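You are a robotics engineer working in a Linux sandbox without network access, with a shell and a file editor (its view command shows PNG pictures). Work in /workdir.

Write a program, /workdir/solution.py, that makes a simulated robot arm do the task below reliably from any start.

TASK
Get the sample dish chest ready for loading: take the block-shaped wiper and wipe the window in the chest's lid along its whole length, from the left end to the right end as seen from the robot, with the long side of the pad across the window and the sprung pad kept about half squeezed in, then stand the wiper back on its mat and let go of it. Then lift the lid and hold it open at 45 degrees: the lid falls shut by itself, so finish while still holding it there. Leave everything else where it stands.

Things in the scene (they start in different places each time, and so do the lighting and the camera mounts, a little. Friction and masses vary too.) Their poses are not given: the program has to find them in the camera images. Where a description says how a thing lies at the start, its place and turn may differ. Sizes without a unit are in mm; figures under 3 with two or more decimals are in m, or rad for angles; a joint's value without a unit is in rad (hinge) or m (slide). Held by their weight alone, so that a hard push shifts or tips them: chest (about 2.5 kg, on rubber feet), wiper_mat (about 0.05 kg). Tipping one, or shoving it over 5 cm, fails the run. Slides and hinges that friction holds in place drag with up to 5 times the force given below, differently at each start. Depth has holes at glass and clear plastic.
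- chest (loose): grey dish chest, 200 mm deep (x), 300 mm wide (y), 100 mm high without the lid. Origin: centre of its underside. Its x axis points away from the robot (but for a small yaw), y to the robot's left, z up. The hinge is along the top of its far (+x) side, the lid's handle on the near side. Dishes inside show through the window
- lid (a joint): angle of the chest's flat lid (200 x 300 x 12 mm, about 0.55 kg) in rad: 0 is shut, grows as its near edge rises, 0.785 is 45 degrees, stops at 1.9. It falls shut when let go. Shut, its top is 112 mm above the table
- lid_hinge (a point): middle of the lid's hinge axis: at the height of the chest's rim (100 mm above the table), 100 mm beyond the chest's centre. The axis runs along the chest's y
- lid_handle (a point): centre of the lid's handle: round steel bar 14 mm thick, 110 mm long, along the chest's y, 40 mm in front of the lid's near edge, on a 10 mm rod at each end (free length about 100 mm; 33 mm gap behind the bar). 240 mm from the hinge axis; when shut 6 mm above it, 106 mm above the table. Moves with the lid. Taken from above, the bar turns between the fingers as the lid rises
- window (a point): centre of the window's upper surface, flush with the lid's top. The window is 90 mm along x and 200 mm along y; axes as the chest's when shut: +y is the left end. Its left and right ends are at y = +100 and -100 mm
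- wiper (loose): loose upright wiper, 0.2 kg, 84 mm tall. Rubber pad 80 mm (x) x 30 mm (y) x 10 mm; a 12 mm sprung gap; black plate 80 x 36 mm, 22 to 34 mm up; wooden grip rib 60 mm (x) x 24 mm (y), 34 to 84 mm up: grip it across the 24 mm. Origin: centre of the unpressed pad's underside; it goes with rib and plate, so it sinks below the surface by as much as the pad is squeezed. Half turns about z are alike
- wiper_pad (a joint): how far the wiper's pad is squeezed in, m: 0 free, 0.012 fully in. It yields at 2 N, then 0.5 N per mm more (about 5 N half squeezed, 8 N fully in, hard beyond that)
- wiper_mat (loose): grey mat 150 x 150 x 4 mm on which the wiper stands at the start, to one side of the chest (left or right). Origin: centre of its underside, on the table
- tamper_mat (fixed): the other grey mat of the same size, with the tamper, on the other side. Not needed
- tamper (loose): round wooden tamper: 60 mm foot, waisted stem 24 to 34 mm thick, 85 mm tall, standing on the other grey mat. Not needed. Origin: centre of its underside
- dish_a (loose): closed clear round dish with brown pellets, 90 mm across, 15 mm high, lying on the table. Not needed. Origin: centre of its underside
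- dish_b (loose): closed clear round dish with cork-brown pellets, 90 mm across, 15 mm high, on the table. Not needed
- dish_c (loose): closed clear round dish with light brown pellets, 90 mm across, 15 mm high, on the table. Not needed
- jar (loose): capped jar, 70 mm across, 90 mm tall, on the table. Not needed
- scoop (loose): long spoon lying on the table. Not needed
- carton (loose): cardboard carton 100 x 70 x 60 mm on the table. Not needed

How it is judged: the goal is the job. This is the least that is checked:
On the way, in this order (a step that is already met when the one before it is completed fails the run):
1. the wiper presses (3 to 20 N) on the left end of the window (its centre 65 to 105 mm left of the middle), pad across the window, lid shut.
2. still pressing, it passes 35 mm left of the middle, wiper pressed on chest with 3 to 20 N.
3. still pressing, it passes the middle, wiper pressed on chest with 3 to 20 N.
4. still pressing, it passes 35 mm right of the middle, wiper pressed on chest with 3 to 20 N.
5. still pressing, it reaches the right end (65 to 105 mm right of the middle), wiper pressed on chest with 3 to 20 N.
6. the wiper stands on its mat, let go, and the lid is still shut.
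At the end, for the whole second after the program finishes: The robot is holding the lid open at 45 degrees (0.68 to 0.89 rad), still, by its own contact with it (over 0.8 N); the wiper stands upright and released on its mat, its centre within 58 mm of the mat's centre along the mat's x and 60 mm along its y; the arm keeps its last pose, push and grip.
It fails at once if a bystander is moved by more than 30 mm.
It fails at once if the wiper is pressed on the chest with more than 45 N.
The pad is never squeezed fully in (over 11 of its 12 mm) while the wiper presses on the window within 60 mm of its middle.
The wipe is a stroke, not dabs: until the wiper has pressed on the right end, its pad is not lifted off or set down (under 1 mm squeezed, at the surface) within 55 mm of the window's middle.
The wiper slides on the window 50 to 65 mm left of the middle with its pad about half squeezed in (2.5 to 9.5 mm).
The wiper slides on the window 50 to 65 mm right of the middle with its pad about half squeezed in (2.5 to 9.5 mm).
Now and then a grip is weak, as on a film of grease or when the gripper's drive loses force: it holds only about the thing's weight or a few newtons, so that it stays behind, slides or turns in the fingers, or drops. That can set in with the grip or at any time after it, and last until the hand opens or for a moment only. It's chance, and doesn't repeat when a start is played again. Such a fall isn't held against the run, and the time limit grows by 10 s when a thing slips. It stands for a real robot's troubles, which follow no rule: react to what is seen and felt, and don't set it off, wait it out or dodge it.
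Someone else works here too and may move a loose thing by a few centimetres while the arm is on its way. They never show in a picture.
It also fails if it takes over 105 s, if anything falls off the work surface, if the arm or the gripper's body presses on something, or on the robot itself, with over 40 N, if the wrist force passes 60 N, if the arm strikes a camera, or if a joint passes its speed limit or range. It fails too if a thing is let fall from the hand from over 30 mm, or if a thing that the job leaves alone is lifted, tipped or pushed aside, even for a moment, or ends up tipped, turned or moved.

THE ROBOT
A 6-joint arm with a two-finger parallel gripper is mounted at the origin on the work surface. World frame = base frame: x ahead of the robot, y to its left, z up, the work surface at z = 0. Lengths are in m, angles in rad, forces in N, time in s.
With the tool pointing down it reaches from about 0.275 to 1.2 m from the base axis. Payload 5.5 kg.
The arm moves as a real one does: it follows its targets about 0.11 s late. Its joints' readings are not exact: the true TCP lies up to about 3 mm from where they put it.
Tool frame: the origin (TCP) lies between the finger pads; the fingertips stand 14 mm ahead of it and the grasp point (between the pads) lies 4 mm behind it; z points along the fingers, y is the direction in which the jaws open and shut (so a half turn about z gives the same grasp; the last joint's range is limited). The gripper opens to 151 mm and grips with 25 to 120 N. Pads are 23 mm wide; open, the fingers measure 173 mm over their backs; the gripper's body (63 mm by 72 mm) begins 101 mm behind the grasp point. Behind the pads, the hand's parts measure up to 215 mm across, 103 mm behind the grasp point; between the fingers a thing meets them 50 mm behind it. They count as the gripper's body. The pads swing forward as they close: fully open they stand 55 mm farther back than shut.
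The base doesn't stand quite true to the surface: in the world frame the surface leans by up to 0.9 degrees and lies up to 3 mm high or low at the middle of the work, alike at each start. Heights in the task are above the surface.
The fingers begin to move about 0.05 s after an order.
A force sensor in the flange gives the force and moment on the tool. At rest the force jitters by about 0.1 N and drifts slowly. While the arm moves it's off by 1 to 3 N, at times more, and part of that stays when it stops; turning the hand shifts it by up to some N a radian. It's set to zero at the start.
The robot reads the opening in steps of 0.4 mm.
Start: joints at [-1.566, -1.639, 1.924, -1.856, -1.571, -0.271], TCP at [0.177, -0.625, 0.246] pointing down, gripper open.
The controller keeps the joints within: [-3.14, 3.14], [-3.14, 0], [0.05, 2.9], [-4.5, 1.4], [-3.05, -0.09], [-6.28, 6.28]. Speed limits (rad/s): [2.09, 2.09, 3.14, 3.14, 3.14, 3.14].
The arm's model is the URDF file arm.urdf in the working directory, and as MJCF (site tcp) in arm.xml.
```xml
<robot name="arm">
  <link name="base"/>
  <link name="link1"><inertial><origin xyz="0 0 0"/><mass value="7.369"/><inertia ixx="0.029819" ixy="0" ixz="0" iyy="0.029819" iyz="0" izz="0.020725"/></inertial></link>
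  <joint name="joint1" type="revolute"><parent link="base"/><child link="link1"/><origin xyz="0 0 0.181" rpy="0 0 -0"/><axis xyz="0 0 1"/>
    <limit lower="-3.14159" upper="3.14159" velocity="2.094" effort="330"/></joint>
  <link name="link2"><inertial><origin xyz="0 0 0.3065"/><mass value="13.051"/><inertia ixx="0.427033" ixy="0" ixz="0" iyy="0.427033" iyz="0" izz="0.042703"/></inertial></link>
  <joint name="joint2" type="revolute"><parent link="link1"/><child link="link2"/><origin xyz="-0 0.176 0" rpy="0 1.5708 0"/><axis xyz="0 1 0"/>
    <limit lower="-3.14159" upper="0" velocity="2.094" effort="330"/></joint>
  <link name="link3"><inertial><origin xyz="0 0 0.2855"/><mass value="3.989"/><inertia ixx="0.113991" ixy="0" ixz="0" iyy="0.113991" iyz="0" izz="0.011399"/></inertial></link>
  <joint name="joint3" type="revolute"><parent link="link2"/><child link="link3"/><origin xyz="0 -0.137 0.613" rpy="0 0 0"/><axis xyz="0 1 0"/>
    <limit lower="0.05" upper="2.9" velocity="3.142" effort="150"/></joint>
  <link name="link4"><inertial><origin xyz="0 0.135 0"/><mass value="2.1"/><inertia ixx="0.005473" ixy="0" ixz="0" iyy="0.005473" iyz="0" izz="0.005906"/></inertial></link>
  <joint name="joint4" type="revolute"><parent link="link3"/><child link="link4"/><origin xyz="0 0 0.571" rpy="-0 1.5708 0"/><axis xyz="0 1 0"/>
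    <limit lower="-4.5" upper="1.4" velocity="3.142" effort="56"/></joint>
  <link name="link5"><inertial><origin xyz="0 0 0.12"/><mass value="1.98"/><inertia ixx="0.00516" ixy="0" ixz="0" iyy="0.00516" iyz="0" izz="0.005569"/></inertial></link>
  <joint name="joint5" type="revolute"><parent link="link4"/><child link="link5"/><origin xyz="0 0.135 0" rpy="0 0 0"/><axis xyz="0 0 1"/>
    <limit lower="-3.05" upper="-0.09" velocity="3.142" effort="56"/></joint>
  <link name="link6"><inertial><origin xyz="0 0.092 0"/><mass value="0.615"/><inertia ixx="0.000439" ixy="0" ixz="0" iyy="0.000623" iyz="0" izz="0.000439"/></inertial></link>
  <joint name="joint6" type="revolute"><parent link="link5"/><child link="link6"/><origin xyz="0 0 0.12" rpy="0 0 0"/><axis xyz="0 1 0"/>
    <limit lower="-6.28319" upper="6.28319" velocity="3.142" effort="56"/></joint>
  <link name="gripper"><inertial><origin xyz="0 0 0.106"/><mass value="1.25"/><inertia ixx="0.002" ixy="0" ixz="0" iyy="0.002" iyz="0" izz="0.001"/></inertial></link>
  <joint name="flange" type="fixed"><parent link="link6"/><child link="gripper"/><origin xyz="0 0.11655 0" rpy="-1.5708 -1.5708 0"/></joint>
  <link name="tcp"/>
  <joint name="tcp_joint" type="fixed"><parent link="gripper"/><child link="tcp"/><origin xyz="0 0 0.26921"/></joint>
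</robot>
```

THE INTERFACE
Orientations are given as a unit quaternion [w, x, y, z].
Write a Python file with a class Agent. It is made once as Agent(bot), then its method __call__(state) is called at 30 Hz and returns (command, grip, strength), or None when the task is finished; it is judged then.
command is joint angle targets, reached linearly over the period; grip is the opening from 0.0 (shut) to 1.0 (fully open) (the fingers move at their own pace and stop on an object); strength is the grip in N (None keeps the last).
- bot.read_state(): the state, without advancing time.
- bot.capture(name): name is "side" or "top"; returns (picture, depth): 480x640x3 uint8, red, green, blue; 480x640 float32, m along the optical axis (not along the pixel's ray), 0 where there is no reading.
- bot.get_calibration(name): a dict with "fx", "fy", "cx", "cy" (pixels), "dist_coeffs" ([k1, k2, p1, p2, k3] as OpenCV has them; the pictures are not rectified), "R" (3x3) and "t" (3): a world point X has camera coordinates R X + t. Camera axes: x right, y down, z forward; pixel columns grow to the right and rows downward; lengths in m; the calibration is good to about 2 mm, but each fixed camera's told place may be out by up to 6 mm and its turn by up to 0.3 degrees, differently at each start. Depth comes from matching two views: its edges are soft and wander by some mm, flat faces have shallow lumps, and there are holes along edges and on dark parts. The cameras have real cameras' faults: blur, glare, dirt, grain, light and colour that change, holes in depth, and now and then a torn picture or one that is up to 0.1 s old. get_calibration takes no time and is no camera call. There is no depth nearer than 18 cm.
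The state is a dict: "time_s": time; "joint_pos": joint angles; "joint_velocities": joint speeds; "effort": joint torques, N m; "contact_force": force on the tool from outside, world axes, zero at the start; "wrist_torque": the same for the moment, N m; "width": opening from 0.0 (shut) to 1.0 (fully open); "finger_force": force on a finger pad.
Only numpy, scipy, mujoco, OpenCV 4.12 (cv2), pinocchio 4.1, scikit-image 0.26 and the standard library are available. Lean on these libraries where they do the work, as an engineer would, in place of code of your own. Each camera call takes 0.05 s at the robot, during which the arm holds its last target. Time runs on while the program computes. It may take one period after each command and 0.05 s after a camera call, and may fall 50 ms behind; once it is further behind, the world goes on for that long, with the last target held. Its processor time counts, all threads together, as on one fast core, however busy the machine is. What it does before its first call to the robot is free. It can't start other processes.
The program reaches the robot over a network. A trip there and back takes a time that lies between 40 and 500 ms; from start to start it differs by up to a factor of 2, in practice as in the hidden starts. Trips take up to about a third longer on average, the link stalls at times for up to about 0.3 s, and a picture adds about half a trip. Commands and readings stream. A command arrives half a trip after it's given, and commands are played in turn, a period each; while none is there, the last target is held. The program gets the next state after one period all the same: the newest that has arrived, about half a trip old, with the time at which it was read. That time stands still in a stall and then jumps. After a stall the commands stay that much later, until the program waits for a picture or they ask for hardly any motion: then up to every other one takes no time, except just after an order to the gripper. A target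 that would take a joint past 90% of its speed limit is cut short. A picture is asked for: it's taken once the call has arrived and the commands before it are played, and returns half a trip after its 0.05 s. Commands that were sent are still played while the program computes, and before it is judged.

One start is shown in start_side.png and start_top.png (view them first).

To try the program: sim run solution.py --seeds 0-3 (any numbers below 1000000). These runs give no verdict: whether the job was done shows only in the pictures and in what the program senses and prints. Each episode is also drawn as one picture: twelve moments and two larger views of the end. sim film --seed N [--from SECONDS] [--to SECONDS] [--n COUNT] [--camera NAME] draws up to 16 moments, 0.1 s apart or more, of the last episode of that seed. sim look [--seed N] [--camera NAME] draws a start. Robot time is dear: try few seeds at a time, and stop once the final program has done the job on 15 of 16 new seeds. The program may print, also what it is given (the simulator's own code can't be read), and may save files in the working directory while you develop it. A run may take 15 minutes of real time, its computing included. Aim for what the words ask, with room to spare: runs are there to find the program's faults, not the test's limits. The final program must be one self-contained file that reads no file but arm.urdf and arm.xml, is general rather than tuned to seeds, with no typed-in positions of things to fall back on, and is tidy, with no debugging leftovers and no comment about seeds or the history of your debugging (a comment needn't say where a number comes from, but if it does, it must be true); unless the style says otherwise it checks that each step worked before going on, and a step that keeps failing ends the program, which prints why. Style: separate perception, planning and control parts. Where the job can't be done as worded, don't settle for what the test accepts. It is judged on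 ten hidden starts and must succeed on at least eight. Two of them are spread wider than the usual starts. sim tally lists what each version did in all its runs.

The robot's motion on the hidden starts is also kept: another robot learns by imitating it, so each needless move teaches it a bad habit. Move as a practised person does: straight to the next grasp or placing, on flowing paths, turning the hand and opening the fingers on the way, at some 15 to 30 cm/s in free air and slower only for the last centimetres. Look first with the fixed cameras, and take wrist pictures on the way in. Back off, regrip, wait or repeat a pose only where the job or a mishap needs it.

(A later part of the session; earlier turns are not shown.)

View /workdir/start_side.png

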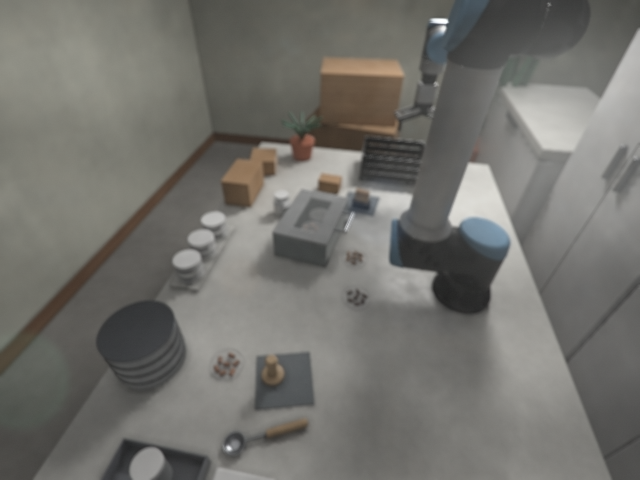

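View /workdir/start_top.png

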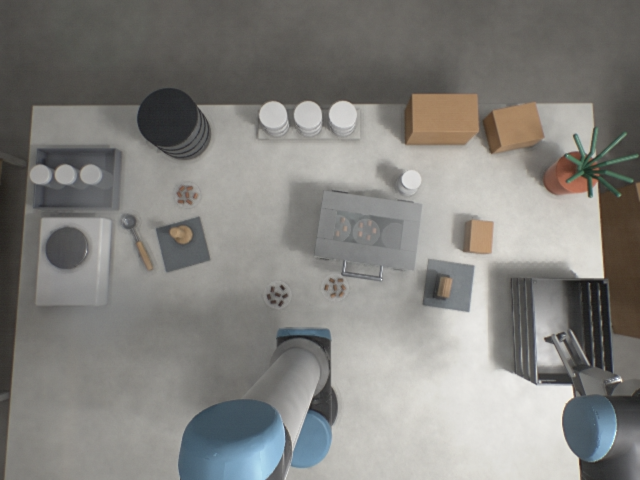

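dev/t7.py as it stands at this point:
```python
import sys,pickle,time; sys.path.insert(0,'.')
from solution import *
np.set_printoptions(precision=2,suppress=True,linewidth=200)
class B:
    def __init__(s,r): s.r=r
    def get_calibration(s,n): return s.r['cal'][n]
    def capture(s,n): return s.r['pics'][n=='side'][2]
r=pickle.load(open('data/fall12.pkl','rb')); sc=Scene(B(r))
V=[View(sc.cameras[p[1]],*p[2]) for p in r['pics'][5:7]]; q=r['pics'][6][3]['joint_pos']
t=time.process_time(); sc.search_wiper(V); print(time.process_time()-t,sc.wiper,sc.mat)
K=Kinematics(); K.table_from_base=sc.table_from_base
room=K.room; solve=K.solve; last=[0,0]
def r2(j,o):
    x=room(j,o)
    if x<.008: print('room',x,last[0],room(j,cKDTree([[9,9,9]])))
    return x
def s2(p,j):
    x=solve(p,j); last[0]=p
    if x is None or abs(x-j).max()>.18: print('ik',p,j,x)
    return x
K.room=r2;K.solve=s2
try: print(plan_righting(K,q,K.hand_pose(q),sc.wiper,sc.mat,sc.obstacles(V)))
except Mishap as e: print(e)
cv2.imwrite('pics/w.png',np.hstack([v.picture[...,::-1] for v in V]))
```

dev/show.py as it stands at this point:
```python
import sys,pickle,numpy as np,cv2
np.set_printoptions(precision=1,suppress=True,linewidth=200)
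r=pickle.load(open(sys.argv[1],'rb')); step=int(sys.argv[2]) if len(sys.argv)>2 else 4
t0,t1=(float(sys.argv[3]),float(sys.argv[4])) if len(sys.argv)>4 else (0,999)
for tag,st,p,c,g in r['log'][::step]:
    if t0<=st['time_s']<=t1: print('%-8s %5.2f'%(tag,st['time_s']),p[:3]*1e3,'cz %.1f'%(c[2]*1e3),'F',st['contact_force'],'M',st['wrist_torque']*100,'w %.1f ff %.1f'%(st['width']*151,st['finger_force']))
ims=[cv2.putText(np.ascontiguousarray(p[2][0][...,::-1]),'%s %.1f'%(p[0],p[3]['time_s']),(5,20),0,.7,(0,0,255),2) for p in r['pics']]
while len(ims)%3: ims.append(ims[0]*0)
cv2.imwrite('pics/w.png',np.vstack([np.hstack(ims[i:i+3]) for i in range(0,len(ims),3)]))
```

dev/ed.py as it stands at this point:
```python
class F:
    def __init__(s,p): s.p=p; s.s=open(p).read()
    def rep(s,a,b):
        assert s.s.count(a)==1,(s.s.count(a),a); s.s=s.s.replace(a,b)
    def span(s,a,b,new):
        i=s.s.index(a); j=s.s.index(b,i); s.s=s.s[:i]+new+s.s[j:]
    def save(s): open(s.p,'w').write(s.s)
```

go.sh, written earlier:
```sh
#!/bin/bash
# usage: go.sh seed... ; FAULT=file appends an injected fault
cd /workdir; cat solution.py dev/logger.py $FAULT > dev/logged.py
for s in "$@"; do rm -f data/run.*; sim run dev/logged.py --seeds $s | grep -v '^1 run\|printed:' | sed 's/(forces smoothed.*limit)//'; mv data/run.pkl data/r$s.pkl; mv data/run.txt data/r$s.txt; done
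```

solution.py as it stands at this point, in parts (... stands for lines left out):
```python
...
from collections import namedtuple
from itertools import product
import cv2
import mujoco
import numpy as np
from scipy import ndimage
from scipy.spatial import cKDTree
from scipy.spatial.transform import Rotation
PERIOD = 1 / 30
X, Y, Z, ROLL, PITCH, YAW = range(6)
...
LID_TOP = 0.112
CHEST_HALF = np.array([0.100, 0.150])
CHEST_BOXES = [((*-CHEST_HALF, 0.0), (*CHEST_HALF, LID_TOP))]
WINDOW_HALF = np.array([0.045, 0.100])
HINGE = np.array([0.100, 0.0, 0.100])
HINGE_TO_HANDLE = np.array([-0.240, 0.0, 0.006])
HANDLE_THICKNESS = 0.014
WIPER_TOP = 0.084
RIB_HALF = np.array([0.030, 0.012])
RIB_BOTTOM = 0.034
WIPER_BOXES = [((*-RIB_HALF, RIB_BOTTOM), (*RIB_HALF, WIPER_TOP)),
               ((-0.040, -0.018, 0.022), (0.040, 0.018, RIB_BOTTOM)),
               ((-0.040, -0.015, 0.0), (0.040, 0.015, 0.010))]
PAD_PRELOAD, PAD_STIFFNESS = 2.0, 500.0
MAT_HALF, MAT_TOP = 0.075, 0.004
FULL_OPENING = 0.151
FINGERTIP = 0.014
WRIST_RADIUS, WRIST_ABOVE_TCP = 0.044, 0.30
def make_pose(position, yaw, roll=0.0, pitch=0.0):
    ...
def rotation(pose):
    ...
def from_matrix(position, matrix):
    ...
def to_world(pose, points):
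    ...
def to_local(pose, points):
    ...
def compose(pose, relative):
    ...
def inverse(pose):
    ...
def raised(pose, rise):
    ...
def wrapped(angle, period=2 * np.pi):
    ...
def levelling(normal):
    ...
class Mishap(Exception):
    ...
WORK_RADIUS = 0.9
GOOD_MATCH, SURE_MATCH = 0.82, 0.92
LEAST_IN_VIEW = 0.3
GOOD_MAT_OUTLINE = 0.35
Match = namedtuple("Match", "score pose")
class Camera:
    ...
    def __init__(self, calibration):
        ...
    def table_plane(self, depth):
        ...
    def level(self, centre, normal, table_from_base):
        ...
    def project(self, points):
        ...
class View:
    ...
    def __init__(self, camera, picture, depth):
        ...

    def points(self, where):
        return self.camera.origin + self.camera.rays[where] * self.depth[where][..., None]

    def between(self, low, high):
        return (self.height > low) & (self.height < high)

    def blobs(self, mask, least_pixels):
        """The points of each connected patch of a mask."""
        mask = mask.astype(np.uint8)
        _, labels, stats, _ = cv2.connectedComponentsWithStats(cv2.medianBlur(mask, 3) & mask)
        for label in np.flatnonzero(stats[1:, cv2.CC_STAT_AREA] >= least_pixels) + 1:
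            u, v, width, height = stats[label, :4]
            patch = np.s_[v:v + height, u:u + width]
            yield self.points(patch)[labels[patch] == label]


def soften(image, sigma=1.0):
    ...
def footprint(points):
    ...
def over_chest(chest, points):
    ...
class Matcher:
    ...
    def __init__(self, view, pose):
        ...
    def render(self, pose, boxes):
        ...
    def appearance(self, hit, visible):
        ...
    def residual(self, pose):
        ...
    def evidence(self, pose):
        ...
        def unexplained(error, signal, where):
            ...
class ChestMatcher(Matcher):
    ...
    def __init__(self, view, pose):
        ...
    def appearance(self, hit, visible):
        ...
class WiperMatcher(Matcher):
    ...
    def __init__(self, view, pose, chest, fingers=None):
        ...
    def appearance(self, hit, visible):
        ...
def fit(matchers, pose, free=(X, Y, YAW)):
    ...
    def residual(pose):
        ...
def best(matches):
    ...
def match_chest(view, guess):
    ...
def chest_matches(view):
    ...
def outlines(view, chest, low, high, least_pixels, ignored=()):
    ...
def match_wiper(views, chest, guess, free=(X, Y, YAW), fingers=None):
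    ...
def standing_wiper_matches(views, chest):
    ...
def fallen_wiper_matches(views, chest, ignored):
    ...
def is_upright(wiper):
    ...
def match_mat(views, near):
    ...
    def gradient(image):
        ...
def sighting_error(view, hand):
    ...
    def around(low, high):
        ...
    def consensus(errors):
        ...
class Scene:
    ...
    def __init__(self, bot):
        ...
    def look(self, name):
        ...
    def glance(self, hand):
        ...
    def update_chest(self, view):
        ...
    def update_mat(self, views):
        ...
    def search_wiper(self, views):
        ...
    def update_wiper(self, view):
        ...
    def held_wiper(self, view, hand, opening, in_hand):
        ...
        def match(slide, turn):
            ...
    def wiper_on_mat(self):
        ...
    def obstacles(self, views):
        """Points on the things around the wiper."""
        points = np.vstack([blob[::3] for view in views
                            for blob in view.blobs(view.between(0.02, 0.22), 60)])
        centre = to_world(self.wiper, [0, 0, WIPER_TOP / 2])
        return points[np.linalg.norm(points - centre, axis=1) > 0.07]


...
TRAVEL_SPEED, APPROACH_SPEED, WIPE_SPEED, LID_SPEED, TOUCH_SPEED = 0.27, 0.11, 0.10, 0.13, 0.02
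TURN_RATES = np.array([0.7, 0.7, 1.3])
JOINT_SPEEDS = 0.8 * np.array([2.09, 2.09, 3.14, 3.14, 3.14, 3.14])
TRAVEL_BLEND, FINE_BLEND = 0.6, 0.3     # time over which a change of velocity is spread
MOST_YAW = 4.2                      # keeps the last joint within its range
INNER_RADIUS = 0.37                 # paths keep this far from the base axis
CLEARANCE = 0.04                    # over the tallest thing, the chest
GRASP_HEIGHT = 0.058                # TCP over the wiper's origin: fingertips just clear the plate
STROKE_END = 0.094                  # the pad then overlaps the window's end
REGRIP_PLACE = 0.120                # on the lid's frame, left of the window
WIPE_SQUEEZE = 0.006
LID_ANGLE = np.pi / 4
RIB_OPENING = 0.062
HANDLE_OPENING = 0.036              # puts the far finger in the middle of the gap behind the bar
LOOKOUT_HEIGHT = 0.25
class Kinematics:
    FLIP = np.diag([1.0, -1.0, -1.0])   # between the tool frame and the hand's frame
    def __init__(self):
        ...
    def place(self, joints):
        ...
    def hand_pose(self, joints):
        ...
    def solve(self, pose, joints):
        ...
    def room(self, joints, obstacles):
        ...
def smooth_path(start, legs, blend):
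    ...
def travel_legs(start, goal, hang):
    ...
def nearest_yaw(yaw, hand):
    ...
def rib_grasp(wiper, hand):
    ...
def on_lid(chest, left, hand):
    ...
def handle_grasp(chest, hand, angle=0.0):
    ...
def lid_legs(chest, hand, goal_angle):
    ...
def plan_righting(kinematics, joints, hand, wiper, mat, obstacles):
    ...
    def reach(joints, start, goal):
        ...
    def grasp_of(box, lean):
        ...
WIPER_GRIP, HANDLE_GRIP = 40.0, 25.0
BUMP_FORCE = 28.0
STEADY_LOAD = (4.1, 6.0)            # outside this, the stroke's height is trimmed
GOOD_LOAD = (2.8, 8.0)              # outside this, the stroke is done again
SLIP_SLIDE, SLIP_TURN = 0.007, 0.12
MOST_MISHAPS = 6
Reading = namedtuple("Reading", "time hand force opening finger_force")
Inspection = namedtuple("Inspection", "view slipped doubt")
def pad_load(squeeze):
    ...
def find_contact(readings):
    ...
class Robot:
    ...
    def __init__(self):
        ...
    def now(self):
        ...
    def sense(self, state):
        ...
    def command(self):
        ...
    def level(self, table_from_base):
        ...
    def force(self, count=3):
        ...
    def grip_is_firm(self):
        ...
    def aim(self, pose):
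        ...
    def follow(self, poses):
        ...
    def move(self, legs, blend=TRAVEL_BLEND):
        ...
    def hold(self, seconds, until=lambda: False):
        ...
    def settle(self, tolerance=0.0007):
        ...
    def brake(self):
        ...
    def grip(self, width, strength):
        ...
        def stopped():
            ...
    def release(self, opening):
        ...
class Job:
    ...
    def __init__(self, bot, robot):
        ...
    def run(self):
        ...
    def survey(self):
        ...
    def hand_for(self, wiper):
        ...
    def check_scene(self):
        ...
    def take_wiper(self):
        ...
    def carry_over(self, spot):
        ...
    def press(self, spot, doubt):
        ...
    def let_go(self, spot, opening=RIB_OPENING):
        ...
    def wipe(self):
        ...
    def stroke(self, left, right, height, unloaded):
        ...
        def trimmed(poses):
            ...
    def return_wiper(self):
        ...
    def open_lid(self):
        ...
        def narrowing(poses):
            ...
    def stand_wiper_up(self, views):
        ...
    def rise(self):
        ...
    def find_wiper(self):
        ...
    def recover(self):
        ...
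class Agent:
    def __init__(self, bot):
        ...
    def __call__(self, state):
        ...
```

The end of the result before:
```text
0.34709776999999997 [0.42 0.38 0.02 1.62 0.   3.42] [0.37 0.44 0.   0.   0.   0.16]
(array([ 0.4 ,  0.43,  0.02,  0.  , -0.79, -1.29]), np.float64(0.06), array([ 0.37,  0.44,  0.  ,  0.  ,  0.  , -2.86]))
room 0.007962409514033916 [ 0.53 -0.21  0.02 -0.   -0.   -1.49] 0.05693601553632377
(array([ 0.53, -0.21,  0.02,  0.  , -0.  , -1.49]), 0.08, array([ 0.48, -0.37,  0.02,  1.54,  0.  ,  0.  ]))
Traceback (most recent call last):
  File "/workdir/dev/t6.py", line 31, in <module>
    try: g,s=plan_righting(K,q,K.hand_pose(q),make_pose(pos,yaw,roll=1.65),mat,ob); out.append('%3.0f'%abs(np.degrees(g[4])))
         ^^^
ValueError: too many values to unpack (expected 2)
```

```bash
cd /workdir; FAULT=dev/f1.py dev/go.sh 12
(cat dev/f_drop.py; cat <<'E'
class Agent(_L):
    n=m=0
    def fault(s,st,r):
        if s.tag.startswith('wipe/carry_over'):
            s.n+=1
            if s.n<=16: return r[0],0.18,r[2]
        if s.robot.held_width==HANDLE_THICKNESS:
            s.m+=1
            if 15<s.m<24: return r[0],0.2,r[2]
        return r
E
) > dev/f2.py;  FAULT=dev/f2.py dev/go.sh 13
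```

```text
seed 12: ran (62.78 s, 4.57 s of it while the program computed)
  peaks : {'wrist_N': 15.88, 'joint_speed': 0.45}
    At 14.3 s the grip slipped off.
    At 15.3 s there is no room to grasp the fallen wiper.
    At 17.4 s there is no room to grasp the fallen wiper.
    At 19.5 s there is no room to grasp the fallen wiper.
    At 21.8 s there is no room to grasp the fallen wiper.
    Done: the window is wiped, the wiper is back and the lid is held open.
    AUDIT lid 0.780 wiper True True [-0.2  3.3] stroke y [ 95.5 -93.8] z [164.7 164.8] Fz [2.8 3.2 4. ] endF [-7.1  1.8  6. ] pics 20
seed 12 drawn, picture: /workdir/pics/film_37_12.png
seed 13: ran (38.44 s, 1.99 s of it while the program computed)
  peaks : {'wrist_N': 13.64, 'joint_speed': 0.5}; upsets: ['chest was moved 32 mm at 12.6 s']
    At 5.5 s the grip slipped off.
    At 28.5 s the grip slipped off.
    Done: the window is wiped, the wiper is back and the lid is held open.
    AUDIT lid 0.777 wiper True True [-1.1 -1.2] stroke y [ 96.8 -93.8] z [165.3 165.3] Fz [3.  3.5 4.5] endF [-7.5  3.3  4.2] pics 14
seed 13 drawn, picture: /workdir/pics/film_38_13.png
```

```bash
cd /workdir; cp data/r12.pkl data/fall12.pkl; cat >> dev/t7.py <<'E'
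ob=sc.obstacles(V); g=last[0]; L=to_local(g,ob); k=(abs(L[:,0])<.04)&(abs(L[:,1])<.08); print((L[k]*1e3).round()[:40]); print(to_local(sc.chest,ob[k])[:40]*1e3)
E
python dev/t7.py; python dev/show.py data/r12.pkl 12 24 36
```

```text
0.29934397 [ 0.54 -0.24  0.02  1.57  0.    3.27] [ 0.48 -0.4   0.    0.    0.   -0.21]
room -0.0029426903475303426 [ 0.53 -0.18  0.09  0.   -0.79 -1.44] 0.11096396093117548
room -0.005249882722915895 [ 0.53 -0.18  0.07  0.   -0.52 -1.44] 0.10318856469740696
room 0.00668936771968116 [ 0.53 -0.18  0.11  0.   -1.05 -1.44] 0.12305284739449697
room -0.010245709909045952 [ 0.53 -0.18  0.09  0.   -1.05 -1.44] 0.10415326251370303
room 0.0035499809487871473 [ 0.53 -0.18  0.07  0.   -0.26 -1.44] 0.1058109929143894
room 0.0053297374848038336 [ 0.53 -0.18  0.06  0.    0.   -1.44] 0.09536485915572739
room 0.005039968997758156 [ 0.53 -0.21  0.03  0.    0.   -1.44] 0.06411151964003524
there is no room to grasp the fallen wiper
[[-40.  72.  41.]
 [-30.  57.  57.]
 [-19.  39.  49.]
 [-25.  27.  54.]
 [-38.   7.  60.]]
[[  -0.2  -154.53   69.28]
 [ -11.78 -167.99   84.49]
 [ -26.71 -182.64   77.19]
 [ -39.73 -180.35   81.93]
 [ -62.35 -172.7    88.1 ]]
recover/stand_wiper_up/move 25.32 [ 485.1 -398.1  250.1] cz 250.0 F [-0.2  2.  -0.4] M [-6.7  0.9  2.6] w 0.0 ff 0.0
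recover/stand_wiper_up/move 25.74 [ 485.5 -396.8  250. ] cz 246.3 F [-0.5  1.2 -0.6] M [-18.    5.2   1.6] w 26.5 ff 0.0
recover/stand_wiper_up/move 26.15 [ 500.  -342.7  245.7] cz 239.2 F [1.3 0.7 1.4] M [-9.7  1.5  2. ] w 91.7 ff 0.0
recover/stand_wiper_up/move 26.55 [ 523.1 -256.5  237.9] cz 197.4 F [-0.5  0.5  0.4] M [11.  -4.6  0.7] w 108.0 ff 0.0
recover/stand_wiper_up/move 26.96 [ 532.8 -220.5  195.3] cz 122.0 F [-0.4  0.5  0.4] M [ 6.4 -2.6 -0.1] w 108.0 ff 0.0
recover/stand_wiper_up/move 27.35 [ 532.8 -219.9  121.6] cz 54.0 F [ 0.1  1.4 -0.5] M [-1.4 -0.5  1.3] w 108.0 ff 0.0
recover/stand_wiper_up/move 27.76 [ 532.6 -219.8   53.5] cz 27.4 F [-1.5  1.2 -0.2] M [-3.7 -5.4  2.8] w 108.0 ff 0.0
recover/stand_wiper_up/move 28.16 [ 532.7 -219.8   27. ] cz 20.0 F [-0.6  0.9  0.3] M [-3.7 -3.2  3. ] w 108.0 ff 0.0
recover/stand_wiper_up/grip 28.54 [ 532.7 -219.8   20. ] cz 20.0 F [-0.5 -0.2  0. ] M [-3.2 -3.3  0.7] w 104.0 ff 0.0
recover/stand_wiper_up/move 28.93 [ 533.2 -220.2   20.5] cz 24.3 F [-0.2  0.7  7.3] M [13.6  4.8  0.4] w 78.7 ff 43.5
recover/stand_wiper_up/move 29.32 [ 532.5 -219.7   22.6] cz 105.5 F [-0.2  0.4 -1.4] M [-4.9 -0.8  1.6] w 78.7 ff 45.8
recover/stand_wiper_up/move 29.75 [ 532.3 -219.6   51.2] cz 209.2 F [-0.2 -0.7 -3.9] M [-12.5   1.4   0.2] w 78.7 ff 45.9
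recover/stand_wiper_up/move 30.12 [ 532.8 -219.9  148.5] cz 236.0 F [-1.2  1.  -1.5] M [-3.7 -1.1  0.2] w 78.7 ff 45.9
recover/stand_wiper_up/move 30.52 [ 530.7 -228.   230.3] cz 236.0 F [-1.1  0.7 -0.3] M [ 6.  -3.8 -0.7] w 78.7 ff 45.9
recover/stand_wiper_up/move 30.95 [ 521.2 -260.5  235.8] cz 236.0 F [-0.4 -1.3 -2.7] M [ 0.8 -0.3 -1.6] w 78.7 ff 45.9
recover/stand_wiper_up/move 31.36 [ 511.8 -293.7  235.8] cz 236.0 F [ 0.2 -1.1 -0.3] M [ 3.8  1.1 -3. ] w 78.7 ff 45.9
recover/stand_wiper_up/move 31.73 [ 503.3 -324.2  235.8] cz 236.0 F [ 2.5 -1.  -1.7] M [ 3.6  6.  -5.3] w 78.7 ff 45.9
recover/stand_wiper_up/move 32.14 [ 494.  -357.4  235.8] cz 225.6 F [ 3.2 -1.1 -1.1] M [ 4.6  9.7 -5.8] w 78.7 ff 45.9
recover/stand_wiper_up/move 32.56 [ 484.5 -391.1  235.3] cz 157.4 F [ 2.2  0.9 -1.5] M [-3.7 13.9 -6.8] w 78.7 ff 45.9
recover/stand_wiper_up/move 32.95 [ 480.3 -406.8  197.3] cz 85.1 F [ 1.7  0.5 -0.9] M [-2.6 14.1 -3.5] w 78.7 ff 45.9
recover/stand_wiper_up/move 33.35 [ 480.2 -406.8  122.3] cz 67.0 F [ 2.2  1.  -1.9] M [ 0.4 14.2 -5.2] w 78.7 ff 45.9
recover/stand_wiper_up/move 33.76 [ 479.9 -406.5   69.1] cz 50.5 F [ 3.5  0.  -1.7] M [ 2.  16.2 -5.6] w 78.7 ff 45.9
recover/stand_wiper_up/move 34.15 [ 480.1 -406.8   58.5] cz 29.2 F [ 2.6  1.1 -1.2] M [ 0.6 12.7 -4.8] w 78.7 ff 45.9
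recover/stand_wiper_up/let_go 34.56 [ 480.1 -406.7   36. ] cz 27.0 F [ 2.8  0.7 -1.9] M [ 0.4 14.4 -5.9] w 78.7 ff 45.9
recover/rise/move 34.91 [ 480.1 -406.8   27. ] cz 27.0 F [2.6 0.4 1.1] M [ 2.2 16.  -3.7] w 96.8 ff 0.0
recover/rise/move 35.33 [ 480.2 -406.9   27. ] cz 68.7 F [ 2.6 -0.   0.5] M [ 0.8 14.8 -2.8] w 108.0 ff 0.0
recover/rise/move 35.74 [ 479.9 -406.6   50.1] cz 175.5 F [ 1.9 -1.4 -2.3] M [ 1.1 12.8 -4. ] w 108.0 ff 0.0
```

```bash
cd /workdir; cat > dev/edit8.py <<'E'
from ed import F
f=F('solution.py')
f.span('        """Points on the things around the wiper."""',"        centre = to_world(self.wiper",'''        """Points on the things around the wiper."""
        points = np.vstack([view.points(view.between(0.02, 0.22) & ~view.smeared())[::3]
                            for view in views])
''')
f.rep("    def blobs(self","""    def smeared(self):
        \"\"\"Pixels at jumps in depth, whose points hang in the air.\"\"\"
        return cv2.morphologyEx(self.height, cv2.MORPH_GRADIENT, np.ones((3, 3))) > 0.02

    def blobs(self""")
f.rep("STROKE_END = 0.094 ","STROKE_END = 0.096 ")
f.save()
E
PYTHONPATH=dev python dev/edit8.py; python dev/t7.py | grep -v '^room' | head -3; awk 'length>100' solution.py; sed -n '/^class Scene/,$p' solution.py
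```

```text
0.28833796 [ 0.54 -0.24  0.02  1.57  0.    3.27] [ 0.48 -0.4   0.    0.    0.   -0.21]
(array([ 0.53, -0.18,  0.02,  0.  , -0.  , -1.44]), np.float64(0.06), array([ 0.48, -0.35,  0.02,  1.57,  0.  , -0.  ]))
[[-30.  80.  89.]
class Scene:
    """Where the things are, kept up to date from pictures."""

    def __init__(self, bot):
        self.bot = bot
        self.cameras = {name: Camera(bot.get_calibration(name)) for name in ("top", "side")}
        shots = {name: bot.capture(name) for name in self.cameras}
        planes = {name: self.cameras[name].table_plane(shots[name][1]) for name in shots}
        self.table_from_base = levelling(sum(normal for _, normal in planes.values()))
        for name, camera in self.cameras.items():
            camera.level(*planes[name], self.table_from_base)
        views = [View(self.cameras[name], *shots[name]) for name in shots]

        chests = {view: best(chest_matches(view)) for view in views}
        chests = {view: chest for view, chest in chests.items() if chest is not None}
        if not chests:
            raise Mishap("the chest is not visible")
        self.chest = np.mean(list(chests.values()), axis=0)
        for view, chest in chests.items():
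            view.camera.origin += (self.chest - chest)[:3]

        self.wiper = best(standing_wiper_matches(views[:1], self.chest))
        if self.wiper is None:
            self.wiper = best(standing_wiper_matches(views[1:], self.chest))
        if self.wiper is None:
            raise Mishap("the wiper is not visible")
        self.bystanders = [foot for foot, _ in outlines(views[0], self.chest, 0.014, 0.1, 60,
                                                        ignored=[self.wiper])]
        self.mat = make_pose([*self.wiper[:2], MAT_TOP], 0)
        self.update_mat(views)

    def look(self, name):
        return View(self.cameras[name], *self.bot.capture(name))

    def glance(self, hand):
        """Take a picture, line the scene up with the hand in it and follow the chest."""
        for name in ("side", "side", "top"):
            view = self.look(name)
            if name == "side" and np.abs(hand[ROLL:YAW]).max() < 0.002:
                error = sighting_error(view, hand)
                for camera in self.cameras.values():
                    camera.origin -= error
                for pose in (self.chest, self.wiper, self.mat):
                    pose[:3] -= error
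            if self.update_chest(view):
                return view
        raise Mishap("the chest is not visible with its lid shut")

    def update_chest(self, view):
        chest = best([match_chest(view, self.chest)])
        if chest is None or np.linalg.norm((chest - self.chest)[:2]) > 0.005:
            shifts = product((-0.025, 0.025), repeat=2)
            guesses = [self.chest + [*shift, 0, 0, 0, 0] for shift in shifts]
            chest = best(match_chest(view, match_chest(view, guess).pose) for guess in guesses)
        if chest is not None:
            self.chest = chest
        return chest is not None

    def update_mat(self, views):
        score, mat = match_mat(views, self.mat)
        if score > GOOD_MAT_OUTLINE:
            self.mat = mat

    def search_wiper(self, views):
        matches = list(standing_wiper_matches(views, self.chest))
        if all(match.score < SURE_MATCH for match in matches):
            matches += fallen_wiper_matches(views, self.chest, self.bystanders)
        wiper = best(matches)
        if wiper is not None:
            self.wiper = wiper
        return wiper is not None

    def update_wiper(self, view):
        """Confirm the wiper's pose in a view; look from the top too if it is hidden or moved."""
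        seen = best([match_wiper([view], self.chest, self.wiper)])
        if seen is not None:
            change = seen - self.wiper
            if np.hypot(*change[:2]) < 0.009 and abs(change[YAW]) < 0.2:
                return True
        return self.search_wiper([self.look("top"), view])

    def held_wiper(self, view, hand, opening, in_hand):
        """The wiper's pose as seen between the fingers, in the hand's frame."""
        inner, outer = opening / 2, opening / 2 + 0.025
        fingers = hand, [((-0.015, inner, -0.016), (0.015, outer, 0.1)),
                         ((-0.015, -outer, -0.016), (0.015, -inner, 0.1))]

        def match(slide, turn):
            slip = make_pose([0, 0, -slide], 0, pitch=turn)
            guess = compose(hand, compose(slip, in_hand))
            return match_wiper([view], self.chest, guess, (X, Z, PITCH), fingers)

        wiper = best([match(0, 0)])
        if wiper is None:
            wiper = best(match(*slip) for slip in product((0.005, 0.025), (-0.5, 0, 0.5)))
        return None if wiper is None else compose(inverse(hand), wiper)

    def wiper_on_mat(self):
        offset = to_local(self.mat, self.wiper[:3])
        return is_upright(self.wiper) and np.abs(offset).max() < 0.048

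    def obstacles(self, views):
        """Points on the things around the wiper."""
        points = np.vstack([view.points(view.between(0.02, 0.22) & ~view.smeared())[::3]
                            for view in views])
        centre = to_world(self.wiper, [0, 0, WIPER_TOP / 2])
        return points[np.linalg.norm(points - centre, axis=1) > 0.07]


# ---------------------------------------------------------------------------------------------
# Planning
# ---------------------------------------------------------------------------------------------

TRAVEL_SPEED, APPROACH_SPEED, WIPE_SPEED, LID_SPEED, TOUCH_SPEED = 0.27, 0.11, 0.10, 0.13, 0.02
TURN_RATES = np.array([0.7, 0.7, 1.3])
JOINT_SPEEDS = 0.8 * np.array([2.09, 2.09, 3.14, 3.14, 3.14, 3.14])
TRAVEL_BLEND, FINE_BLEND = 0.6, 0.3     # time over which a change of velocity is spread
MOST_YAW = 4.2                      # keeps the last joint within its range
INNER_RADIUS = 0.37                 # paths keep this far from the base axis
CLEARANCE = 0.04                    # over the tallest thing, the chest
GRASP_HEIGHT = 0.058                # TCP over the wiper's origin: fingertips just clear the plate
STROKE_END = 0.096                  # the pad then overlaps the window's end
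REGRIP_PLACE = 0.120                # on the lid's frame, left of the window
WIPE_SQUEEZE = 0.006
LID_ANGLE = np.pi / 4
RIB_OPENING = 0.062
HANDLE_OPENING = 0.036              # puts the far finger in the middle of the gap behind the bar
LOOKOUT_HEIGHT = 0.25


class Kinematics:
    FLIP = np.diag([1.0, -1.0, -1.0])   # between the tool frame and the hand's frame

    def __init__(self):
        self.model = mujoco.MjModel.from_xml_path("arm.xml")
        self.data = mujoco.MjData(self.model)
        self.tcp = self.data.site("tcp")
        self.table_from_base = np.eye(3)

    def place(self, joints):
        self.data.qpos[:] = joints
        mujoco.mj_kinematics(self.model, self.data)
        return self.tcp.xpos, self.tcp.xmat.reshape(3, 3) @ self.FLIP

    def hand_pose(self, joints):
        position, matrix = self.place(joints)
        return from_matrix(self.table_from_base @ position, self.table_from_base @ matrix)

    def solve(self, pose, joints):
        """The joint angles for a hand pose, near the given ones; None if there are none."""
        goal = self.table_from_base.T @ pose[:3]
        goal_matrix = self.table_from_base.T @ rotation(pose)
        jacobian = np.zeros((6, 6))
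        low, high = self.model.jnt_range.T
        for _ in range(20):
            position, matrix = self.place(joints)
            error = np.r_[goal - position, Rotation.from_matrix(goal_matrix @ matrix.T).as_rotvec()]
            if np.abs(error).max() < 1e-5:
                return joints if np.all((joints > low + 0.03) & (joints < high - 0.03)) else None
            mujoco.mj_comPos(self.model, self.data)
            mujoco.mj_jacSite(self.model, self.data, jacobian[:3], jacobian[3:], self.tcp.id)
            step = np.linalg.lstsq(jacobian, error, rcond=1e-4)[0]
            joints = joints + step * min(1, 0.4 / np.abs(step).max())
        return None

    def room(self, joints, obstacles):
        """Rough free distance of the hand and wrist from things, the table and the arm itself."""
        tcp, matrix = self.place(joints)
        base, shoulder, *wrist = (self.data.body(f"link{n}").xpos for n in (1, 2, 4, 5, 6))
        knuckles = [[0, side * out, back] for side in (-1, 1)
                    for out, back in ((0.05, 0.05), (0.03, 0.09))]
        body = [[0, 0, back] for back in (0.15, 0.20, 0.25, 0.31)]
        centres = np.vstack([tcp + np.array(knuckles + body) @ matrix.T, wrist])
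        radii = np.repeat([0.017, WRIST_RADIUS, 0.07], [4, 4, 3])
        upper_arm = self.data.body("link2").xmat.reshape(3, 3)[:, Z]
        arm = cKDTree(np.vstack([np.linspace(np.zeros(3), base, 4), np.linspace(base, shoulder, 4),
                                 np.linspace(shoulder, shoulder + 0.6 * upper_arm, 12)]))
        gaps = [obstacles.query(centres)[0], centres[:, Z], arm.query(centres)[0] - 0.09]
        return np.min(gaps - radii)


def smooth_path(start, legs, blend):
    """Poses, one a period, along legs of (pose, speed), with corners and ends rounded in time."""
    poses, times = [start], [0.0]
    for pose, speed in legs:
        change = pose - poses[-1]
        change[3:] = wrapped(change[3:])
        poses.append(poses[-1] + change)
        times.append(times[-1] + max(np.linalg.norm(change[:3]) / speed,
                                     np.linalg.norm(change[3:] / TURN_RATES), 1e-6))
    window = np.hanning(round(blend / PERIOD) + 2)[1:-1]
    ticks = np.arange(2 - len(window), times[-1] / PERIOD + len(window)) * PERIOD
    return np.transpose([np.convolve(np.interp(ticks, times, values), window, "valid")
                         for values in np.transpose(poses)]) / window.sum()


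def travel_legs(start, goal, hang):
    """Legs that take the hand, and what hangs below it, over everything to a goal."""
    cruise = LID_TOP + CLEARANCE + hang
    first, last = (raised(pose, max(cruise - pose[Z], 0)) for pose in (start, goal))
    last[3:] = first[3:] + wrapped(last[3:] - first[3:])
    line = np.linspace(first, last, 21)
    radii = np.hypot(line[:, X], line[:, Y])
    nearest = radii.argmin()
    if 0 < nearest < len(line) - 1:
        bow = max(min(INNER_RADIUS, radii[0], radii[-1]) - radii[nearest], 0)
        arc = np.sin(np.linspace(0, np.pi, len(line)))
        line[:, :2] += np.outer(bow * arc, line[nearest, :2] / radii[nearest])
    return [(pose, TRAVEL_SPEED) for pose in line] + [(goal, 0.7 * TRAVEL_SPEED)]


def nearest_yaw(yaw, hand):
    """Of two directions half a turn apart, the nearer one, unless it winds the wrist too far."""
    turn = wrapped(yaw - hand[YAW], np.pi)
    if abs(turn) > 0.3 and np.sign(turn) * (hand[YAW] + turn) > MOST_YAW:
        turn -= np.copysign(np.pi, turn)
    return hand[YAW] + turn


def rib_grasp(wiper, hand):
    return make_pose(to_world(wiper, [0, 0, GRASP_HEIGHT]), nearest_yaw(wiper[YAW], hand))


def on_lid(chest, left, hand):
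    """The pose of the wiper standing across the lid, some way left of its middle."""
    return make_pose(to_world(chest, [0, left, LID_TOP]), nearest_yaw(chest[YAW], hand))


def handle_grasp(chest, hand, angle=0.0):
    """The hand on the handle at a lid angle. As the bar turns it rolls towards the fingertips."""
    bar = to_world(chest, HINGE + Rotation.from_euler("y", angle).apply(HINGE_TO_HANDLE))
    rolled = 0.8 * angle * HANDLE_THICKNESS / 2
    return raised(make_pose(bar, nearest_yaw(chest[YAW] + np.pi / 2, hand)), rolled - 0.006)


def lid_legs(chest, hand, goal_angle):
    """Legs that swing the held lid from where it is to an angle."""
    offset = to_local(chest, hand[:3]) - HINGE
    angles = np.linspace(max(np.arctan2(offset[Z], -offset[X]), 0), goal_angle, 20)
    return [(handle_grasp(chest, hand, angle), LID_SPEED) for angle in angles[1:]]


def plan_righting(kinematics, joints, hand, wiper, mat, obstacles):
    """How to get a fallen wiper on to the mat: (grasp, width gripped, the wiper's pose there).

    A leaning hand can swing it upright. Without room for that, it is taken from above and laid
    on the mat, where there is.
    """
    obstacles = cKDTree(obstacles)

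    def reach(joints, start, goal):
        """The joint angles at the goal, if the way there is free and they turn gently on it."""
        for pose in smooth_path(start, travel_legs(start, goal, WIPER_TOP), TRAVEL_BLEND)[::3]:
            previous, joints = joints, kinematics.solve(pose, joints)
            if (joints is None or np.any(np.abs(joints - previous) > 3 * PERIOD * JOINT_SPEEDS)
                    or kinematics.room(joints, obstacles) < 0.006):
                return None
        return joints

    top = rotation(wiper)[:, Z]
    heading = np.arctan2(top[Y], top[X])
    yaw = nearest_yaw(heading, hand)
    level_axis = np.abs(rotation(wiper)[Z, :2]).argmin()
    floor = LID_TOP if wiper[Z] > LID_TOP else 0.0

    def grasp_of(box, lean):
        point = to_world(wiper, np.mean(box, axis=0))
        point[Z] = max(point[Z] + 0.004, floor + FINGERTIP + 0.006)
        return make_pose(point, yaw, pitch=lean * np.cos(yaw - heading)), 2 * box[1][level_axis]

    rib, plate, _ = WIPER_BOXES
    stood = from_matrix(mat[:3], levelling(top) @ rotation(wiper))
    for lean in np.radians([45, 30, 60, 15]):
        grasp, width = grasp_of(rib, lean)
        at_grasp = reach(joints, hand, grasp)
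        if at_grasp is None:
            continue
        for turn in sorted(np.radians(np.arange(-150, 181, 30)), key=abs):
            spot = make_pose(mat[:3], stood[YAW] + turn)
            if reach(at_grasp, grasp, compose(spot, compose(inverse(wiper), grasp))) is not None:
                return grasp, width, spot
    for box in (rib, plate):
        grasp, width = grasp_of(box, 0.0)
        if reach(joints, hand, grasp) is not None:
            outwards = np.copysign(np.pi / 2, mat[Y])
            over_mat = make_pose([*mat[:2], grasp[Z] - floor + MAT_TOP + 0.003],
                                 yaw + outwards - heading)
            return grasp, width, compose(over_mat, compose(inverse(grasp), wiper))
    raise Mishap("there is no room to grasp the fallen wiper")


# ---------------------------------------------------------------------------------------------
# Control
# ---------------------------------------------------------------------------------------------

WIPER_GRIP, HANDLE_GRIP = 40.0, 25.0
BUMP_FORCE = 28.0
STEADY_LOAD = (4.1, 6.0)            # outside this, the stroke's height is trimmed
GOOD_LOAD = (2.8, 8.0)              # outside this, the stroke is done again
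SLIP_SLIDE, SLIP_TURN = 0.007, 0.12
MOST_MISHAPS = 6

Reading = namedtuple("Reading", "time hand force opening finger_force")
Inspection = namedtuple("Inspection", "view slipped doubt")


def pad_load(squeeze):
    return np.where(squeeze > 0, PAD_PRELOAD + PAD_STIFFNESS * squeeze, 0.0)


def find_contact(readings):
< truncated lines 315-345 >
...nt_pos"])
        if not self.readings or state["time_s"] > self.now.time:
            self.readings.append(Reading(
                state["time_s"], self.kinematics.hand_pose(state["joint_pos"]),
                np.array(state["contact_force"]), state["width"] * FULL_OPENING,
                state["finger_force"]))

    def command(self):
        return self.joints, self.opening / FULL_OPENING, self.strength

    def level(self, table_from_base):
        self.kinematics.table_from_base = table_from_base
        self.target = self.kinematics.hand_pose(self.joints)

    def force(self, count=3):
        """The median of the latest force readings."""
        return np.median([reading.force for reading in self.readings[-count:]], axis=0)

    def grip_is_firm(self):
        return self.now.finger_force > self.strength / 2

    def aim(self, pose):
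        joints = self.kinematics.solve(pose, self.joints)
        if joints is None:
            self.step = np.zeros(6)
            raise Mishap("a pose is out of the arm's reach")
        self.step = wrapped(pose - self.target)
        self.joints, self.target = joints, self.target + self.step

    def follow(self, poses):
        """Play poses, watching for a bump and for losing what is held."""
        resting = self.force()
        for pose in poses:
            self.aim(pose)
            yield
            if np.linalg.norm(self.force() - resting) > BUMP_FORCE:
                self.aim(self.now.hand)
                self.step = np.zeros(6)
                raise Mishap("the hand bumped into something")
            if self.held_width and self.now.opening < self.held_width / 2:
                self.held_width = None
                raise Mishap("the grip slipped off")

    def move(self, legs, blend=TRAVEL_BLEND):
        yield from self.follow(smooth_path(self.target, legs, blend))

    def hold(self, seconds, until=lambda: False):
        for _ in range(round(seconds / PERIOD)):
            if until():
                break
            yield from self.follow([self.target])
        return until()

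    def settle(self, tolerance=0.0007):
        """Wait until the readings, which come late, show the hand at its target."""
        yield from self.hold(1.5, lambda: np.abs(self.now.hand - self.target)[:3].max() < tolerance)

    def brake(self):
        for step in np.linspace(self.step, np.zeros(6), 7):
            self.aim(self.target + step)
            yield

    def grip(self, width, strength):
        """Close the fingers on something of a known width."""
        opened, self.opening, self.strength = self.opening, 0.0, strength

        def stopped():
            openings = [reading.opening for reading in self.readings[-3:]]
            return np.ptp(openings) < 0.0005 and openings[-1] < opened - 0.004

        yield from self.hold(2.5, stopped)
        if abs(self.now.opening - width) > 0.005:
            raise Mishap(f"the fingers closed to {self.now.opening * 1000:.0f} mm "
                         f"instead of {width * 1000:.0f} mm")
        self.held_width = width

    def release(self, opening):
        self.held_width = None
        halfway = min((self.now.opening + opening) / 2, opening - 0.003)
        self.opening = opening
        if not (yield from self.hold(2.5, lambda: self.now.opening > halfway)):
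            raise Mishap("the fingers did not open")


class Job:
    """The steps of the task. Each checks its outcome and raises a Mishap if it went wrong."""

    def __init__(self, bot, robot):
        self.bot, self.robot = bot, robot
        self.scene = self.home = None
        self.in_hand = None             # the held wiper's pose in the hand's frame
        self.wiped = self.returned = self.hand_hid_wiper = False

    def run(self):
        for _ in range(MOST_MISHAPS):
            try:
                if self.scene is None:
                    self.survey()
                else:
                    yield from self.recover()
                if not self.returned:
                    if self.in_hand is None:
                        yield from self.take_wiper()
                    if not self.wiped:
                        yield from self.wipe()
                    yield from self.return_wiper()
                yield from self.open_lid()
                print("Done: the window is wiped, the wiper is back and the lid is held open.")
                return
            except Mishap as mishap:
                print(f"At {self.robot.now.time:.1f} s {mishap}.")
        print(f"Giving up after {MOST_MISHAPS} mishaps.")

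    def survey(self):
        self.scene = Scene(self.bot)
        self.robot.level(self.scene.table_from_base)
        self.home = self.robot.target

    def hand_for(self, wiper):
        """The hand's pose that brings the held wiper into a pose."""
        return compose(wiper, inverse(self.in_hand))

    def check_scene(self):
        """Look again just before a grasp, as someone may have moved the wiper or the chest.

        A wiper that is missing again after recovery has found it is merely hidden by the hand.
        """
        seen = self.scene.update_wiper(self.scene.glance(self.robot.target))
        hid_before, self.hand_hid_wiper = self.hand_hid_wiper, not seen
        if not seen and not hid_before:
            raise Mishap("the wiper is not where it was")

    def take_wiper(self):
        robot, scene = self.robot, self.scene
        robot.opening = RIB_OPENING
        hover = raised(rib_grasp(scene.wiper, robot.target), 0.06)
        yield from robot.move(travel_legs(robot.target, hover, FINGERTIP))
        self.check_scene()
        if not is_upright(scene.wiper):
            raise Mishap("the wiper has fallen over")
        grasp = rib_grasp(scene.wiper, robot.target)
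        yield from robot.move([(raised(grasp, 0.055), APPROACH_SPEED), (grasp, APPROACH_SPEED)],
                              FINE_BLEND)
        yield from robot.grip(2 * RIB_HALF[Y], WIPER_GRIP)
        self.in_hand = make_pose([0, 0, -GRASP_HEIGHT], 0)

    def carry_over(self, spot):
        """Bring the wiper over a spot and see how it sits in the hand."""
        robot, scene = self.robot, self.scene
        hover = raised(self.hand_for(spot), CLEARANCE)
        yield from robot.move(travel_legs(robot.target, hover, GRASP_HEIGHT))
        for _ in range(2):
            view = scene.glance(robot.target)
            yield from robot.hold(PERIOD)
            seen = scene.held_wiper(view, robot.target, robot.held_width, self.in_hand)
            if seen is not None:
                change = np.abs(seen - self.in_hand)
                slipped = change[Z] > SLIP_SLIDE or change[PITCH] > SLIP_TURN
                if slipped:
                    self.in_hand = seen
                elif change[X] > SLIP_SLIDE:
                    self.in_hand[X] = seen[X]
                return Inspection(view, slipped, doubt=0.008)
        return Inspection(view, False, doubt=CLEARANCE)

    def press(self, spot, doubt):
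        """Lower the pad on to a spot until it is felt to yield. Returns what find_contact does.

        The doubt is how much lower than believed the pad may hang; that stretch is taken slowly.
        """
        robot = self.robot
        touching = self.hand_for(spot)
        near = raised(touching, doubt)
        first = len(robot.readings)
        yield from robot.move([(near, APPROACH_SPEED), (raised(near, -0.011), TOUCH_SPEED)],
                              FINE_BLEND)
        while robot.target[Z] > touching[Z] - 0.025:
            yield from robot.settle()
            contact, unloaded = find_contact(robot.readings[first:])
            if contact is not None:
                return contact, unloaded
            yield from robot.move([(raised(robot.target, -0.005), TOUCH_SPEED)], FINE_BLEND)
        raise Mishap("the pad did not meet the surface")

    def let_go(self, spot, opening=RIB_OPENING):
        self.scene.wiper, self.in_hand = spot.copy(), None
        yield from self.robot.release(opening)

    def wipe(self):
        robot, scene = self.robot, self.scene
        seat = yield from self.carry_over(on_lid(scene.chest, STROKE_END, robot.target))
        loose = seat.slipped or not robot.grip_is_firm()
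        left = on_lid(scene.chest, REGRIP_PLACE if loose else STROKE_END, robot.target)
        contact, unloaded = yield from self.press(left, seat.doubt)
        if loose or abs(contact - self.hand_for(left)[Z]) > 1.5 * SLIP_SLIDE:
            yield from self.let_go(left)
            raise Mishap("the wiper came loose in the fingers")

        scene.glance(robot.target)      # the chest may have been moved until the pad was on it
        left, right = (on_lid(scene.chest, end, robot.target) for end in (STROKE_END, -STROKE_END))
        self.wiped, sunk = yield from self.stroke(left, right, contact - WIPE_SQUEEZE, unloaded)
        if not self.wiped or sunk > 0.004 or not robot.grip_is_firm():
            yield from self.let_go(right)
            raise Mishap("the wiper came loose in the fingers" if self.wiped
                         else "the pad was not pressed evenly along the stroke")

    def stroke(self, left, right, height, unloaded):
        """Slide the pressed pad along. Returns whether the load held and how far the hand sank."""
        robot = self.robot
        start, end = self.hand_for(left), self.hand_for(right)
        start[Z] = end[Z] = height
        trim, loads = 0.0, []

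        def trimmed(poses):
            nonlocal trim
            for pose in poses:
                yield raised(pose, trim)
                if np.linalg.norm((robot.now.hand - start)[:2]) > 0.003:
                    loads.append(robot.force(8)[Z] - unloaded)
                    excess = loads[-1] - np.clip(loads[-1], *STEADY_LOAD)
                    trim += 1.5 * PERIOD * excess / PAD_STIFFNESS

        legs = [(start, WIPE_SPEED / 3), (end, WIPE_SPEED)]
        yield from robot.follow(trimmed(smooth_path(robot.target, legs, FINE_BLEND)))
        yield from robot.settle(0.012)
        loads.append(robot.force(8)[Z] - unloaded)
        return GOOD_LOAD[0] < min(loads) and max(loads) < GOOD_LOAD[1], -trim

    def return_wiper(self):
        robot, scene = self.robot, self.scene
        # Half of the quarter turn to the handle is made on this way, unwinding the last joint.
        yaw = robot.target[YAW] + np.copysign(0.26 * np.pi, robot.joints[-1])
        seat = yield from self.carry_over(make_pose(scene.mat[:3], yaw))
        scene.update_mat([seat.view])
        spot = make_pose(scene.mat[:3], yaw)
        yield from self.press(spot, seat.doubt)
        yield from self.let_go(spot)
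        self.returned = True

    def open_lid(self):
        robot, scene = self.robot, self.scene
        hover = raised(handle_grasp(scene.chest, robot.target), CLEARANCE)

        def narrowing(poses):
            for pose in poses:
                if pose[Z] > hover[Z]:
                    robot.opening = HANDLE_OPENING
                yield pose

        legs = travel_legs(robot.target, hover, FINGERTIP)
        yield from robot.follow(narrowing(smooth_path(robot.target, legs, TRAVEL_BLEND)))
        self.check_scene()
        if not scene.wiper_on_mat():
            raise Mishap("the wiper does not stand on its mat")
        grasp = handle_grasp(scene.chest, robot.target)
        yield from robot.move([(raised(grasp, 0.036), APPROACH_SPEED),
                               (grasp, 0.6 * APPROACH_SPEED)], FINE_BLEND)
        yield from robot.grip(HANDLE_THICKNESS, HANDLE_GRIP)
        yield from robot.move(lid_legs(scene.chest, robot.target, LID_ANGLE))
        yield from robot.settle()
        if not robot.grip_is_firm():
            raise Mishap("the handle is loose in the fingers")

    def stand_wiper_up(self, views):
        robot, scene = self.robot, self.scene
        grasp, width, spot = plan_righting(robot.kinematics, robot.joints, robot.target,
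                                           scene.wiper, scene.mat, scene.obstacles(views))
        robot.opening = opening = width + 0.028
        yield from robot.move(travel_legs(robot.target, raised(grasp, 0.03), WIPER_TOP)
                              + [(grasp, 0.5 * APPROACH_SPEED)])
        yield from robot.grip(width, WIPER_GRIP)
        self.in_hand = compose(inverse(grasp), scene.wiper)
        hover = raised(self.hand_for(spot), CLEARANCE)
        try:
            yield from robot.move(travel_legs(robot.target, hover, WIPER_TOP))
            if is_upright(spot):
                yield from self.press(spot, doubt=0.015)
            else:
                yield from robot.move([(self.hand_for(spot), 0.5 * APPROACH_SPEED)], FINE_BLEND)
            yield from self.let_go(spot, opening)
        finally:
            self.in_hand = None         # this grasp is of no use for wiping

    def rise(self):
        robot = self.robot
        up = raised(robot.target, max(LOOKOUT_HEIGHT - robot.target[Z], 0))
        yield from robot.move([(up, TRAVEL_SPEED), (make_pose(up[:3], up[YAW]), TRAVEL_SPEED)])

    def find_wiper(self):
        """Look with both cameras, from here or else with the arm out of the way."""
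        robot, scene = self.robot, self.scene
        for withdraw in (False, True):
            if withdraw:
                yield from robot.move(travel_legs(robot.target, self.home, WIPER_TOP))
            views = [scene.look("top"), scene.look("side")]
            scene.update_chest(views[1])
            if scene.search_wiper(views):
                scene.update_mat(views)
                return views
        raise Mishap("the wiper is not visible")

    def recover(self):
        """Free the hand, lift it clear and get the wiper standing, unless it is still held."""
        robot, scene = self.robot, self.scene
        yield from robot.brake()
        if robot.held_width and self.in_hand is not None:
            yield from self.rise()
            return
        self.in_hand = None
        if robot.held_width == HANDLE_THICKNESS:
            yield from robot.move(lid_legs(scene.chest, robot.target, 0.0))
        if robot.opening == 0 and robot.now.opening > HANDLE_THICKNESS / 2:
            yield from robot.release(robot.now.opening + 0.022)
        yield from self.rise()
        views = yield from self.find_wiper()
        for _ in range(2):
            if not is_upright(scene.wiper):
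                yield from self.stand_wiper_up(views)
                yield from self.rise()
                views = yield from self.find_wiper()
        if not is_upright(scene.wiper):
            raise Mishap("the wiper would not stand")
        self.returned = self.wiped and scene.wiper_on_mat()


class Agent:
    def __init__(self, bot):
        self.robot = Robot()
        self.steps = Job(bot, self.robot).run()

    def __call__(self, state):
        self.robot.sense(state)
        try:
            next(self.steps)
        except StopIteration:
            return None
        return self.robot.command()
```

```bash
cd /workdir; cat > dev/t8.py <<'E'
import pickle,glob,numpy as np,cv2,re
for fn in sorted(glob.glob('data/r*.pkl')):
    r=pickle.load(open(fn,'rb')); P=[p for p in r['pics'] if p[1]=='side']
    G=np.array([cv2.Sobel(cv2.GaussianBlur(np.log(p[2][0].mean(-1)+10),(0,0),1.5),6,1,0) for p in P]); D=np.array([p[2][1] for p in P]); g=np.median(G,0); d=np.median(D,0)
    out=[]
    for i in range(len(P)):
        sh=[int(np.argmax([(np.roll(G[i,y:y+40],k,1)*g[y:y+40]).sum() for k in range(-20,21)])-20) for y in range(280,480,40)]+[int(np.argmax([(np.roll(G[i,y:y+40],k,1)*g[y:y+40])[:,:240].sum() for k in range(-20,21)])-20) for y in range(120,280,40)]
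        sd=[int(np.argmin([np.minimum(abs(np.roll(D[i,y:y+40],k,1)-d[y:y+40]),.05)[:,20:240].mean() for k in range(-20,21)])-20) for y in range(120,480,40)]
        if max(map(abs,sh+sd))>1: out.append((i,sh,sd))
    F=[];t=-1
    for l in r['log']:
        if l[1]['time_s']>t: F.append((l[0],l[1]['contact_force'][2])); t=l[1]['time_s']
    L=[np.median([f for _,f in F[i-7:i+1]]) for i in range(len(F)) if 'stroke' in F[i][0]]
    try: u=float(re.findall(r'find_contact \(\(1[67].*\((-?[\d.]+)\)\)',open(fn[:-3]+'txt').read())[0]); ld=np.round([min(L[12:])-u,np.median(L)-u,max(L)-u],1)
    except Exception: ld=None
    print(fn,len(P),ld,out)
E
python dev/t8.py
```

```text
data/r0.pkl 5 None []
data/r1.pkl 7 None []
data/r10.pkl 7 [4.3 4.7 5.4] []
data/r11.pkl 5 None []
data/r12.pkl 13 [3.7 4.7 5.4] []
data/r13.pkl 11 [4.2 5.  5.4] [(4, [0, 0, 0, 0, 0, -19, 0, 0, 0], [0, 0, 0, 0, 0, 0, 0, 0, 0]), (5, [0, 0, 0, 0, 0, -20, 0, 0, 0], [0, 0, 0, 0, 0, 0, 0, 0, 0])]
data/r14.pkl 10 [3.4 4.6 5.2] []
data/r2.pkl 7 [3.9 5.1 5.7] []
data/r3.pkl 7 [3.7 4.4 5.4] [(0, [0, 0, 0, 0, 0, -20, 0, 0, 0], [0, 0, 0, 0, 0, 0, 0, 0, 0]), (1, [0, 0, 0, 0, 0, -20, 0, 0, 0], [0, 0, 0, 0, 0, 0, 0, 0, 0]), (2, [0, 0, 0, 0, 0, -20, 0, 0, 0], [0, 0, 0, 0, 0, 0, 0, 0, 0]), (3, [0, 0, 0, 0, 0, -20, 0, 0, 0], [0, 0, 0, 0, 0, 0, 0, 0, 0]), (4, [0, 0, 0, 0, 0, -20, 0, 0, 0], [0, 0, 0, 0, 0, 0, 0, 0, 0]), (5, [0, 0, 0, 0, 0, -20, 0, 0, 0], [0, 0, 0, 0, 0, 0, 0, 0, 0]), (6, [0, 0, 0, 0, 0, -20, 0, 0, 0], [0, 0, 0, 0, 0, 0, 0, 0, 0])]
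data/r4.pkl 6 [4.2 4.4 5.3] []
data/r5.pkl 5 None []
data/r6.pkl 6 [3.8 4.4 5.9] []
data/r7.pkl 9 [4.1 5.  7.1] []
data/r8.pkl 7 [4.  4.7 5.3] [(2, [0, 0, 0, 0, 0, -20, 0, 0, 0], [0, 0, 0, 0, 0, 0, 0, 0, 0]), (3, [0, 0, 0, 0, 0, -20, 0, 0, 0], [0, 0, 0, 0, 0, 0, 0, 0, 0])]
data/r9.pkl 7 [4.4 4.9 5.5] []
```

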